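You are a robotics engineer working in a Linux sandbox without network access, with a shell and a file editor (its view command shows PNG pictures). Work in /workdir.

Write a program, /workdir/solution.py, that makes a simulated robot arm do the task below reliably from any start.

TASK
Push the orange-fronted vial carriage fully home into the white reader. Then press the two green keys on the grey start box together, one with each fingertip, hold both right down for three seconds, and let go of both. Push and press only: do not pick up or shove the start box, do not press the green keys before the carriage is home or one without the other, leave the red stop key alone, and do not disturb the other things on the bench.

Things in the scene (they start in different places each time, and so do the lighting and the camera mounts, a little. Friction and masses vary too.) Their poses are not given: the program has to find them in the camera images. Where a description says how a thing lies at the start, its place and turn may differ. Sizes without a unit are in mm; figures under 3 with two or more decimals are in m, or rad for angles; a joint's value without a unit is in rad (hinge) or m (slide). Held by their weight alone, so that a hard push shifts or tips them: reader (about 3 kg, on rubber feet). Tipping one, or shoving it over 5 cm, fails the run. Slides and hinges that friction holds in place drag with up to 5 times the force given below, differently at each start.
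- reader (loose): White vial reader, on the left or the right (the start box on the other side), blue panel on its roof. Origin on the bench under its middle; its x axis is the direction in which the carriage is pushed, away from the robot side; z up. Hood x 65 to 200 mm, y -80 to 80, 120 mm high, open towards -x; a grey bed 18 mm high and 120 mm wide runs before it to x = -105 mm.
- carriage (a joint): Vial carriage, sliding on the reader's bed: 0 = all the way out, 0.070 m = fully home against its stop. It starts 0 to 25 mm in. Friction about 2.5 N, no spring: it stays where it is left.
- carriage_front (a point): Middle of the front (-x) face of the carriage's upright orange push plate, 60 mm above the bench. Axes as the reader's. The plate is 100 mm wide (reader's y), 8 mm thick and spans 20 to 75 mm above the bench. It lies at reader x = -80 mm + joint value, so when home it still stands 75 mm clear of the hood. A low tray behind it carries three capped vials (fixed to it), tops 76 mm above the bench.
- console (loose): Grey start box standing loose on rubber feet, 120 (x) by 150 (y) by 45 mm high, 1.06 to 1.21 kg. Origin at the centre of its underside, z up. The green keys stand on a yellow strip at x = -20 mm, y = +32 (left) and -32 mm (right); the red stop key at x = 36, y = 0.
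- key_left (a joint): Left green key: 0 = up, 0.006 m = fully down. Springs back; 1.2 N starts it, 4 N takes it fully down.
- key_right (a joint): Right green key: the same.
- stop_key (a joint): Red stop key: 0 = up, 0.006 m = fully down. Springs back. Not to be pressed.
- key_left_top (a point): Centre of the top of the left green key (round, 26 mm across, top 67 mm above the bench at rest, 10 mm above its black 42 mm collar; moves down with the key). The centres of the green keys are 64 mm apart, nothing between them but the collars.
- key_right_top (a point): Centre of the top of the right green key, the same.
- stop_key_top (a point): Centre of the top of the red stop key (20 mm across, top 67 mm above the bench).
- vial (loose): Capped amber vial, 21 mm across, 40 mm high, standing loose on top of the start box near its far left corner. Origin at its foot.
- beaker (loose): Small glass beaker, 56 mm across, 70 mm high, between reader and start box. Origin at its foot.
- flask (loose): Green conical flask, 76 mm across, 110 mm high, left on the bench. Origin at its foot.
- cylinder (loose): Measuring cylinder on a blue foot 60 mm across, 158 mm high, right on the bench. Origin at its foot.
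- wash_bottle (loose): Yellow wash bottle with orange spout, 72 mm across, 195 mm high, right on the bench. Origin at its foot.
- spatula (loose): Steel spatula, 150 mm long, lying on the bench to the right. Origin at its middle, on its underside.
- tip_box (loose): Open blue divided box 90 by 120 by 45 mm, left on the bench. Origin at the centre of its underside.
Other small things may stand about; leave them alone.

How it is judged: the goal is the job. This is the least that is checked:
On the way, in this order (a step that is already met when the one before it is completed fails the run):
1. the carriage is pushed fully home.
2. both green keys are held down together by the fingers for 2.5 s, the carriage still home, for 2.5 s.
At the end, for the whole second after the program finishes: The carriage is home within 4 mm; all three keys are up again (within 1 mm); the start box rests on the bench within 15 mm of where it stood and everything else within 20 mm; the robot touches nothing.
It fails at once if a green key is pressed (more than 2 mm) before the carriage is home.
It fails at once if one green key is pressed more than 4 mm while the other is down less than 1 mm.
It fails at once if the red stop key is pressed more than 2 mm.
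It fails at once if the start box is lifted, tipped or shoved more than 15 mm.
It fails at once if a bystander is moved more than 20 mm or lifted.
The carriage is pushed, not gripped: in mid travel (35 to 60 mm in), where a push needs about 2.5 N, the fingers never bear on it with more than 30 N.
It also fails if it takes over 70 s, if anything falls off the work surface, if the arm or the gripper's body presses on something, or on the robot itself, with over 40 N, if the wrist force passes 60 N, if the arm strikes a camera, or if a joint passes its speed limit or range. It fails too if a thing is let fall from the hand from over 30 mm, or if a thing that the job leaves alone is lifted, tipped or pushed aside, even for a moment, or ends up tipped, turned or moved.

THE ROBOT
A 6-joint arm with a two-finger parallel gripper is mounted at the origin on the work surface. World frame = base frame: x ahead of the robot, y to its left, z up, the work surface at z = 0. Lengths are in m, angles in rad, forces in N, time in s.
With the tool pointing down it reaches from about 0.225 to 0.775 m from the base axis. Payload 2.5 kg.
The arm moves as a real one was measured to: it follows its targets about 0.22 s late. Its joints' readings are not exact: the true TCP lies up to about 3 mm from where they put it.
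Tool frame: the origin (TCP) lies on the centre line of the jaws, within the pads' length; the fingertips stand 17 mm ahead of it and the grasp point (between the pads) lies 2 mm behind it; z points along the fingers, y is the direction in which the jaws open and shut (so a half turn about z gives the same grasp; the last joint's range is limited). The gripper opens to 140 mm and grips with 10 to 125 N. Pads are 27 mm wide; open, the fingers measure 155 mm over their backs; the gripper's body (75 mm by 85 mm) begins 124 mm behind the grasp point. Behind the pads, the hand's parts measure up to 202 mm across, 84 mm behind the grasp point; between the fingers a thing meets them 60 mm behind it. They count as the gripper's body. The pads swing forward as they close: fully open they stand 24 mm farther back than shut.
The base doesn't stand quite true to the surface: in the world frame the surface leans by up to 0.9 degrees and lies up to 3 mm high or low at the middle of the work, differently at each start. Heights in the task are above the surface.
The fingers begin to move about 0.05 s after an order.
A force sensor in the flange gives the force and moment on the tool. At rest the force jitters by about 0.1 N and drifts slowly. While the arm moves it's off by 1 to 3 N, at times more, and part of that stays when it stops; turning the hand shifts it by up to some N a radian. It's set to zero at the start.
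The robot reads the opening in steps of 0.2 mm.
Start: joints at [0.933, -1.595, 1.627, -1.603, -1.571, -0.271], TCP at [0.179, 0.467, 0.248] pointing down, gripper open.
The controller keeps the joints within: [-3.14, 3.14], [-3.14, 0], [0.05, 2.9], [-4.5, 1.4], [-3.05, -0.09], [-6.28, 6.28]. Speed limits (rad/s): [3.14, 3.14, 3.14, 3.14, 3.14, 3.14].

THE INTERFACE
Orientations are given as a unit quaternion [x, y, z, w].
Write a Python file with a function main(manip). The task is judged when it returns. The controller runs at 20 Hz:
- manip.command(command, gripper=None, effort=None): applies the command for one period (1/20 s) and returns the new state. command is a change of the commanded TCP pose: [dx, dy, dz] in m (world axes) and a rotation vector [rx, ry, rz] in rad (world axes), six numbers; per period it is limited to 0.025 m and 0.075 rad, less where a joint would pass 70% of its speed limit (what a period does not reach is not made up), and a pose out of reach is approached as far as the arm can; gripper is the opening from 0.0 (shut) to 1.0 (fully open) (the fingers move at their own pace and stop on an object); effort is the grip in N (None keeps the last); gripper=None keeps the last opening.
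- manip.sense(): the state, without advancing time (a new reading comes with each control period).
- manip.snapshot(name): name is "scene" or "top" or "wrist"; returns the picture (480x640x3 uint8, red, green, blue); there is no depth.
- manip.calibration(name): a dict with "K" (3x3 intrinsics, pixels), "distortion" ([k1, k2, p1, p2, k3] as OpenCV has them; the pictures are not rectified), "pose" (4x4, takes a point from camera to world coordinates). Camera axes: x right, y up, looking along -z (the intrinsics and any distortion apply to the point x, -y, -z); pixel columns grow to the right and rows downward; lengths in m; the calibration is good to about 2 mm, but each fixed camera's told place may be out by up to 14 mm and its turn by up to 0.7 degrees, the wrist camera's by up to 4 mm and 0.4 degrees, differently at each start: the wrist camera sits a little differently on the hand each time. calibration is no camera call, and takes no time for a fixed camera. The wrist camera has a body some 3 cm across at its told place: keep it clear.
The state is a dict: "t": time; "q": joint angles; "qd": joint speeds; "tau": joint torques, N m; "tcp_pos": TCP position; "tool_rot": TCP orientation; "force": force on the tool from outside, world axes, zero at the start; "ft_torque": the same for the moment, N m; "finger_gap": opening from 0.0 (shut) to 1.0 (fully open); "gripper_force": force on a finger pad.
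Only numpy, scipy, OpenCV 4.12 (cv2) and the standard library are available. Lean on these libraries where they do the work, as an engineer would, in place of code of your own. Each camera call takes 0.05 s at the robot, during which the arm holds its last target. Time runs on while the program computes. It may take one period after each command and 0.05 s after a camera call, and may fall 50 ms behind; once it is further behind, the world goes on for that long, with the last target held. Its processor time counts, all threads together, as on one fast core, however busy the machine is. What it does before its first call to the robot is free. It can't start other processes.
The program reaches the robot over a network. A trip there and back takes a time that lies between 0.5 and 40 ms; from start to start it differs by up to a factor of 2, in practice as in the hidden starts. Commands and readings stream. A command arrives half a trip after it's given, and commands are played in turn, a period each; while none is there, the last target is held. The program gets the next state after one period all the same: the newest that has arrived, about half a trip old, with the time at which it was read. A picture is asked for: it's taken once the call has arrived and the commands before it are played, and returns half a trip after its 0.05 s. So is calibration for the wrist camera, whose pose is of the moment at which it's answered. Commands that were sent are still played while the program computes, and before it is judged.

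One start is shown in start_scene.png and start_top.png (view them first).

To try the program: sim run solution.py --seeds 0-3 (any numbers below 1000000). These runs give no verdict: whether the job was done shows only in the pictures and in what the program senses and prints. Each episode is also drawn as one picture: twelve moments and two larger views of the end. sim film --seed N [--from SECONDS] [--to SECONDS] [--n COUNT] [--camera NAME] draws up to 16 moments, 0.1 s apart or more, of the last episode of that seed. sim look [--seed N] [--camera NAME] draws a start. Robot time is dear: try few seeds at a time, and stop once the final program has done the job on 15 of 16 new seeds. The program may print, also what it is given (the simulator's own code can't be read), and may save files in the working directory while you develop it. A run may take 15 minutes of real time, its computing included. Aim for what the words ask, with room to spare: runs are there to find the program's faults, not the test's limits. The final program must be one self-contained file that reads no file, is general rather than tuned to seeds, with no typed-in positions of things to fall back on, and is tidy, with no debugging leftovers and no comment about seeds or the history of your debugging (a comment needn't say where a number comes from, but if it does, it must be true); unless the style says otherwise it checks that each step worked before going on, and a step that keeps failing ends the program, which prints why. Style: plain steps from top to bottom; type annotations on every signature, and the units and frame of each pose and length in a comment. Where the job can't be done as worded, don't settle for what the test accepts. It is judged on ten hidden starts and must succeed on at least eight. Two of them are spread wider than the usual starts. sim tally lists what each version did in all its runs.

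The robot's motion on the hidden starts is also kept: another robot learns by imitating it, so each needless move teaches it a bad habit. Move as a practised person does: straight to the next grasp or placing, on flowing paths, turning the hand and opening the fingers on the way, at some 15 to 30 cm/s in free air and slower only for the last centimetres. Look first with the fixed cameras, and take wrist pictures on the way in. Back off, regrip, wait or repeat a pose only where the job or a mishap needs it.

View /workdir/start_scene.png

View /workdir/start_top.png

```bash
cd /workdir; ls -la; sim --help; sim run --help; sim look --help; sim film --help; nproc; python3 -V
```

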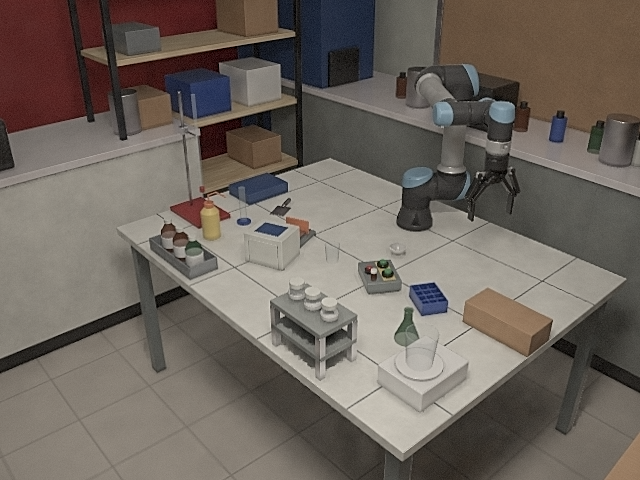

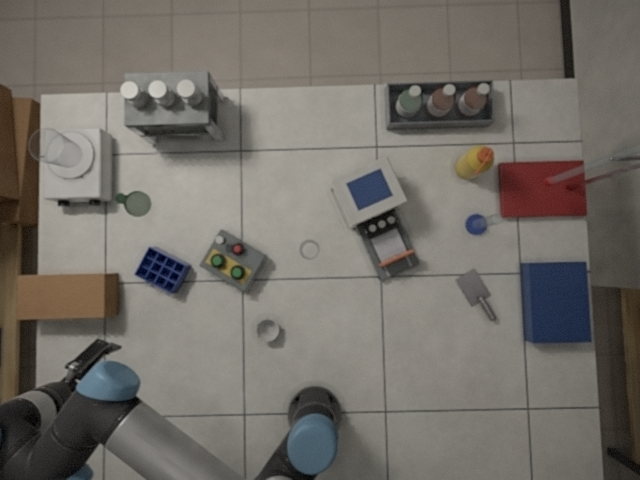

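```text
total 832
drwxr-xr-x  3 agent agent   4096 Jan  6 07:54 .
drwxr-xr-x 23 root  root    4096 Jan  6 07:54 ..
drwxr-xr-x  2 agent agent   4096 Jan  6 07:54 pics
-rw-r--r--  1 agent agent 463422 Jan  1  1970 start_scene.png
-rw-r--r--  1 agent agent 370647 Jan  1  1970 start_top.png
usage: sim [-h] {run,look,film,tally} ...

positional arguments:
  {run,look,film,tally}

options:
  -h, --help            show this help message and exit
usage: sim run [-h] [--seeds SEEDS] [--film] program

positional arguments:
  program

options:
  -h, --help     show this help message and exit
  --seeds SEEDS
  --film
usage: sim look [-h] [--seed SEED] [--camera CAMERA]

options:
  -h, --help       show this help message and exit
  --seed SEED
  --camera CAMERA
usage: sim film [-h] [--seed SEED] [--from START] [--to STOP] [--n N]
                [--camera CAMERA]

options:
  -h, --help       show this help message and exit
  --seed SEED
  --from START
  --to STOP
  --n N
  --camera CAMERA
4
Python 3.13.15
```

```bash
cd /workdir; ls pics; for s in 0 1 2 3 4 5 6 7; do sim look --seed $s --camera top; done; sim look --seed 0 --camera wrist; sim look --seed 0; ls pics; sim tally
```

```text
picture: /workdir/pics/look_1.png
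picture: /workdir/pics/look_2.png
picture: /workdir/pics/look_3.png
picture: /workdir/pics/look_4.png
picture: /workdir/pics/look_5.png
picture: /workdir/pics/look_6.png
picture: /workdir/pics/look_7.png
picture: /workdir/pics/look_8.png
picture: /workdir/pics/look_9.png
picture: /workdir/pics/look_10.png
look_1.png
look_10.png
look_2.png
look_3.png
look_4.png
look_5.png
look_6.png
look_7.png
look_8.png
look_9.png
no runs yet
```

```bash
cd /workdir; python3 -c "
import cv2,numpy as np
im=[cv2.imread(f'pics/look_{i}.png') for i in range(1,11)]
print([i.shape for i in im])
cv2.imwrite('m.png',np.vstack([np.hstack(im[0:3]),np.hstack(im[3:6]),np.hstack(im[6:9])]))"
```

View /workdir/m.png

```text
[(480, 640, 3), (480, 640, 3), (480, 640, 3), (480, 640, 3), (480, 640, 3), (480, 640, 3), (480, 640, 3), (480, 640, 3), (480, 640, 3), (480, 640, 3)]
```

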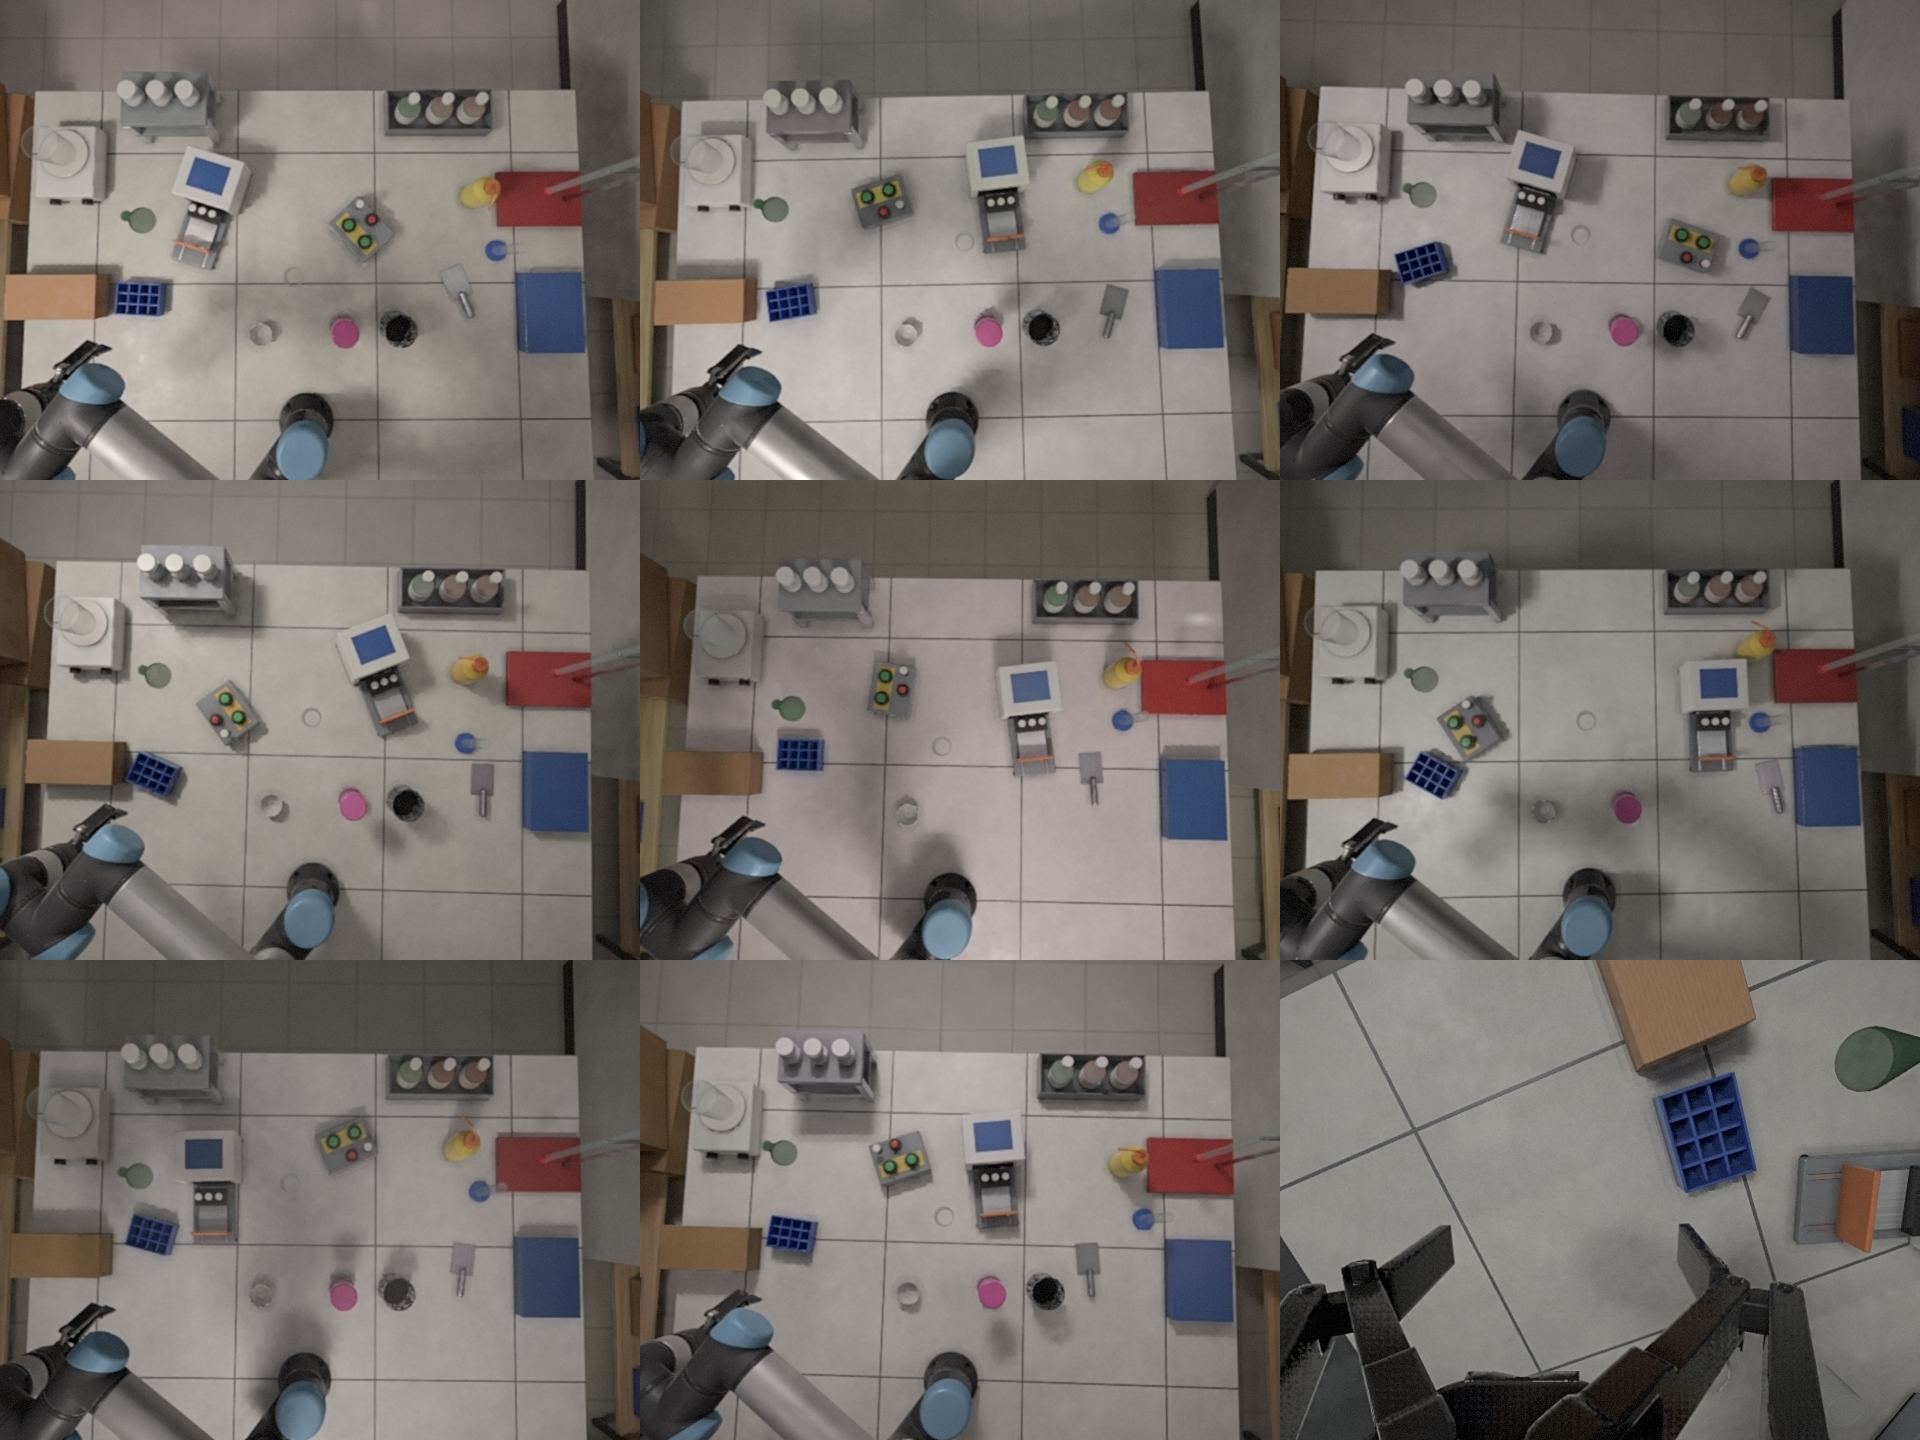

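```bash
cd /workdir; mkdir -p d; cat > probe.py <<'E'
import numpy as np, pickle, os, time
def main(manip):
    np.set_printoptions(precision=4,suppress=True)
    s=manip.sense(); print(s)
    D={'s':s}
    for n in ('top','scene','wrist'):
        D[n]=(manip.snapshot(n),manip.calibration(n)); print(n,D[n][1])
    k=len([f for f in os.listdir('d') if f.startswith('p')])
    pickle.dump(D,open(f'd/p{k}_{os.getpid()}.pkl','wb'))
E
sim run probe.py --seeds 0-1; ls d
```

```text
seed 0: ran (1.54 s)
  peaks (forces smoothed over 0.04 s; joint_speed as a share of its limit): {'wrist_N': 0.02, 'joint_speed': 0.0}
  printed:
    {'t': 0.0, 'q': array([ 0.9327, -1.5945,  1.6272, -1.6035, -1.5708, -0.2713]), 'qd': array([ 0.0003,  0.0001, -0.0014,  0.    , -0.0008, -0.0001]), 'tau': array([ -0.0114, -22.8178, -23.6872,  -2.6334,  -0.013 ,   0.0032]), 'tcp_pos': array([0.1793, 0.4668, 0.2482]), 'tool_rot': array([0.8242, 0.5663, 0.    , 0.    ]), 'force': array([0., 0., 0.]), 'ft_torque': array([-0.    , -0.0006,  0.0003]), 'gripper_force': 0.0, 'finger_gap': 0.9997499999999999}
    top {'K': array([[418.7723,   0.    , 321.1882],
           [  0.    , 418.7723, 238.3547],
           [  0.    ,   0.    ,   1.    ]]), 'distortion': array([0.0013, 0.    , 0.    , 0.    , 0.    ]), 'pose': array([[-0.013 ,  0.9976, -0.0679,  0.4346],
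           [-0.9999, -0.0135, -0.0059, -0.0497],
           [-0.0068,  0.0678,  0.9977,  1.2126],
           [ 0.    ,  0.    ,  0.    ,  1.    ]])}
    scene {'K': array([[615.6977,   0.    , 315.4989],
           [  0.    , 615.6977, 243.1889],
           [  0.    ,   0.    ,   1.    ]]), 'distortion': array([-0.0937,  0.    ,  0.    ,  0.    ,  0.    ]), 'pose': array([[-0.7615, -0.3104,  0.569 ,  1.7593],
           [ 0.6478, -0.3919,  0.6533,  1.4493],
           [ 0.0202,  0.8661,  0.4995,  1.1874],
           [ 0.    ,  0.    ,  0.    ,  1.    ]])}
    wrist {'K': array([[338.4523,   0.    , 319.9813],
           [  0.    , 338.4523, 233.3728],
           [  0.    ,   0.    ,   1.    ]]), 'distortion': array([-0.0171,  0.    ,  0.    ,  0.    ,  0.    ]), 'pose': array([[ 0.9337,  0.3486,  0.0821,  0.2289],
           [-0.3582,  0.9084,  0.2158,  0.5298],
           [ 0.0006, -0.2309,  0.973 ,  0.4533],
           [ 0.    ,  0.    ,  0.    ,  1.    ]])}
seed 1: ran (1.55 s)
  peaks (forces smoothed over 0.04 s; joint_speed as a share of its limit): {'wrist_N': 0.05, 'joint_speed': 0.0}
  printed:
    {'t': 0.0, 'q': array([ 0.9327, -1.5945,  1.6272, -1.6035, -1.5708, -0.2713]), 'qd': array([-0.0003,  0.    , -0.0003,  0.0001,  0.0011,  0.0004]), 'tau': array([ -0.3477, -22.1997, -23.7214,  -2.6596,  -0.0125,   0.0074]), 'tcp_pos': array([0.1793, 0.4668, 0.2482]), 'tool_rot': array([0.8242, 0.5663, 0.    , 0.    ]), 'force': array([0., 0., 0.]), 'ft_torque': array([0.0065, 0.0044, 0.0025]), 'gripper_force': 0.0, 'finger_gap': 0.9997499999999999}
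    top {'K': array([[418.7723,   0.    , 321.1882],
           [  0.    , 418.7723, 238.3547],
           [  0.    ,   0.    ,   1.    ]]), 'distortion': array([0.0013, 0.    , 0.    , 0.    , 0.    ]), 'pose': array([[-0.02  ,  0.9976, -0.0663,  0.4221],
           [-0.9998, -0.0203, -0.0051, -0.025 ],
           [-0.0065,  0.0662,  0.9978,  1.2257],
           [ 0.    ,  0.    ,  0.    ,  1.    ]])}
    scene {'K': array([[615.6977,   0.    , 315.4989],
           [  0.    , 615.6977, 243.1889],
           [  0.    ,   0.    ,   1.    ]]), 'distortion': array([-0.0937,  0.    ,  0.    ,  0.    ,  0.    ]), 'pose': array([[-0.7588, -0.3031,  0.5765,  1.7791],
           [ 0.6511, -0.3762,  0.6592,  1.441 ],
           [ 0.0171,  0.8756,  0.4828,  1.1095],
           [ 0.    ,  0.    ,  0.    ,  1.    ]])}
    wrist {'K': array([[338.4523,   0.    , 319.9813],
           [  0.    , 338.4523, 233.3728],
           [  0.    ,   0.    ,   1.    ]]), 'distortion': array([-0.0171,  0.    ,  0.    ,  0.    ,  0.    ]), 'pose': array([[ 0.9337,  0.3486,  0.0821,  0.2289],
           [-0.3582,  0.9084,  0.2158,  0.5298],
           [ 0.0006, -0.2309,  0.973 ,  0.4533],
           [ 0.    ,  0.    ,  0.    ,  1.    ]])}
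2 run
p0_1406.pkl
p1_1405.pkl
```

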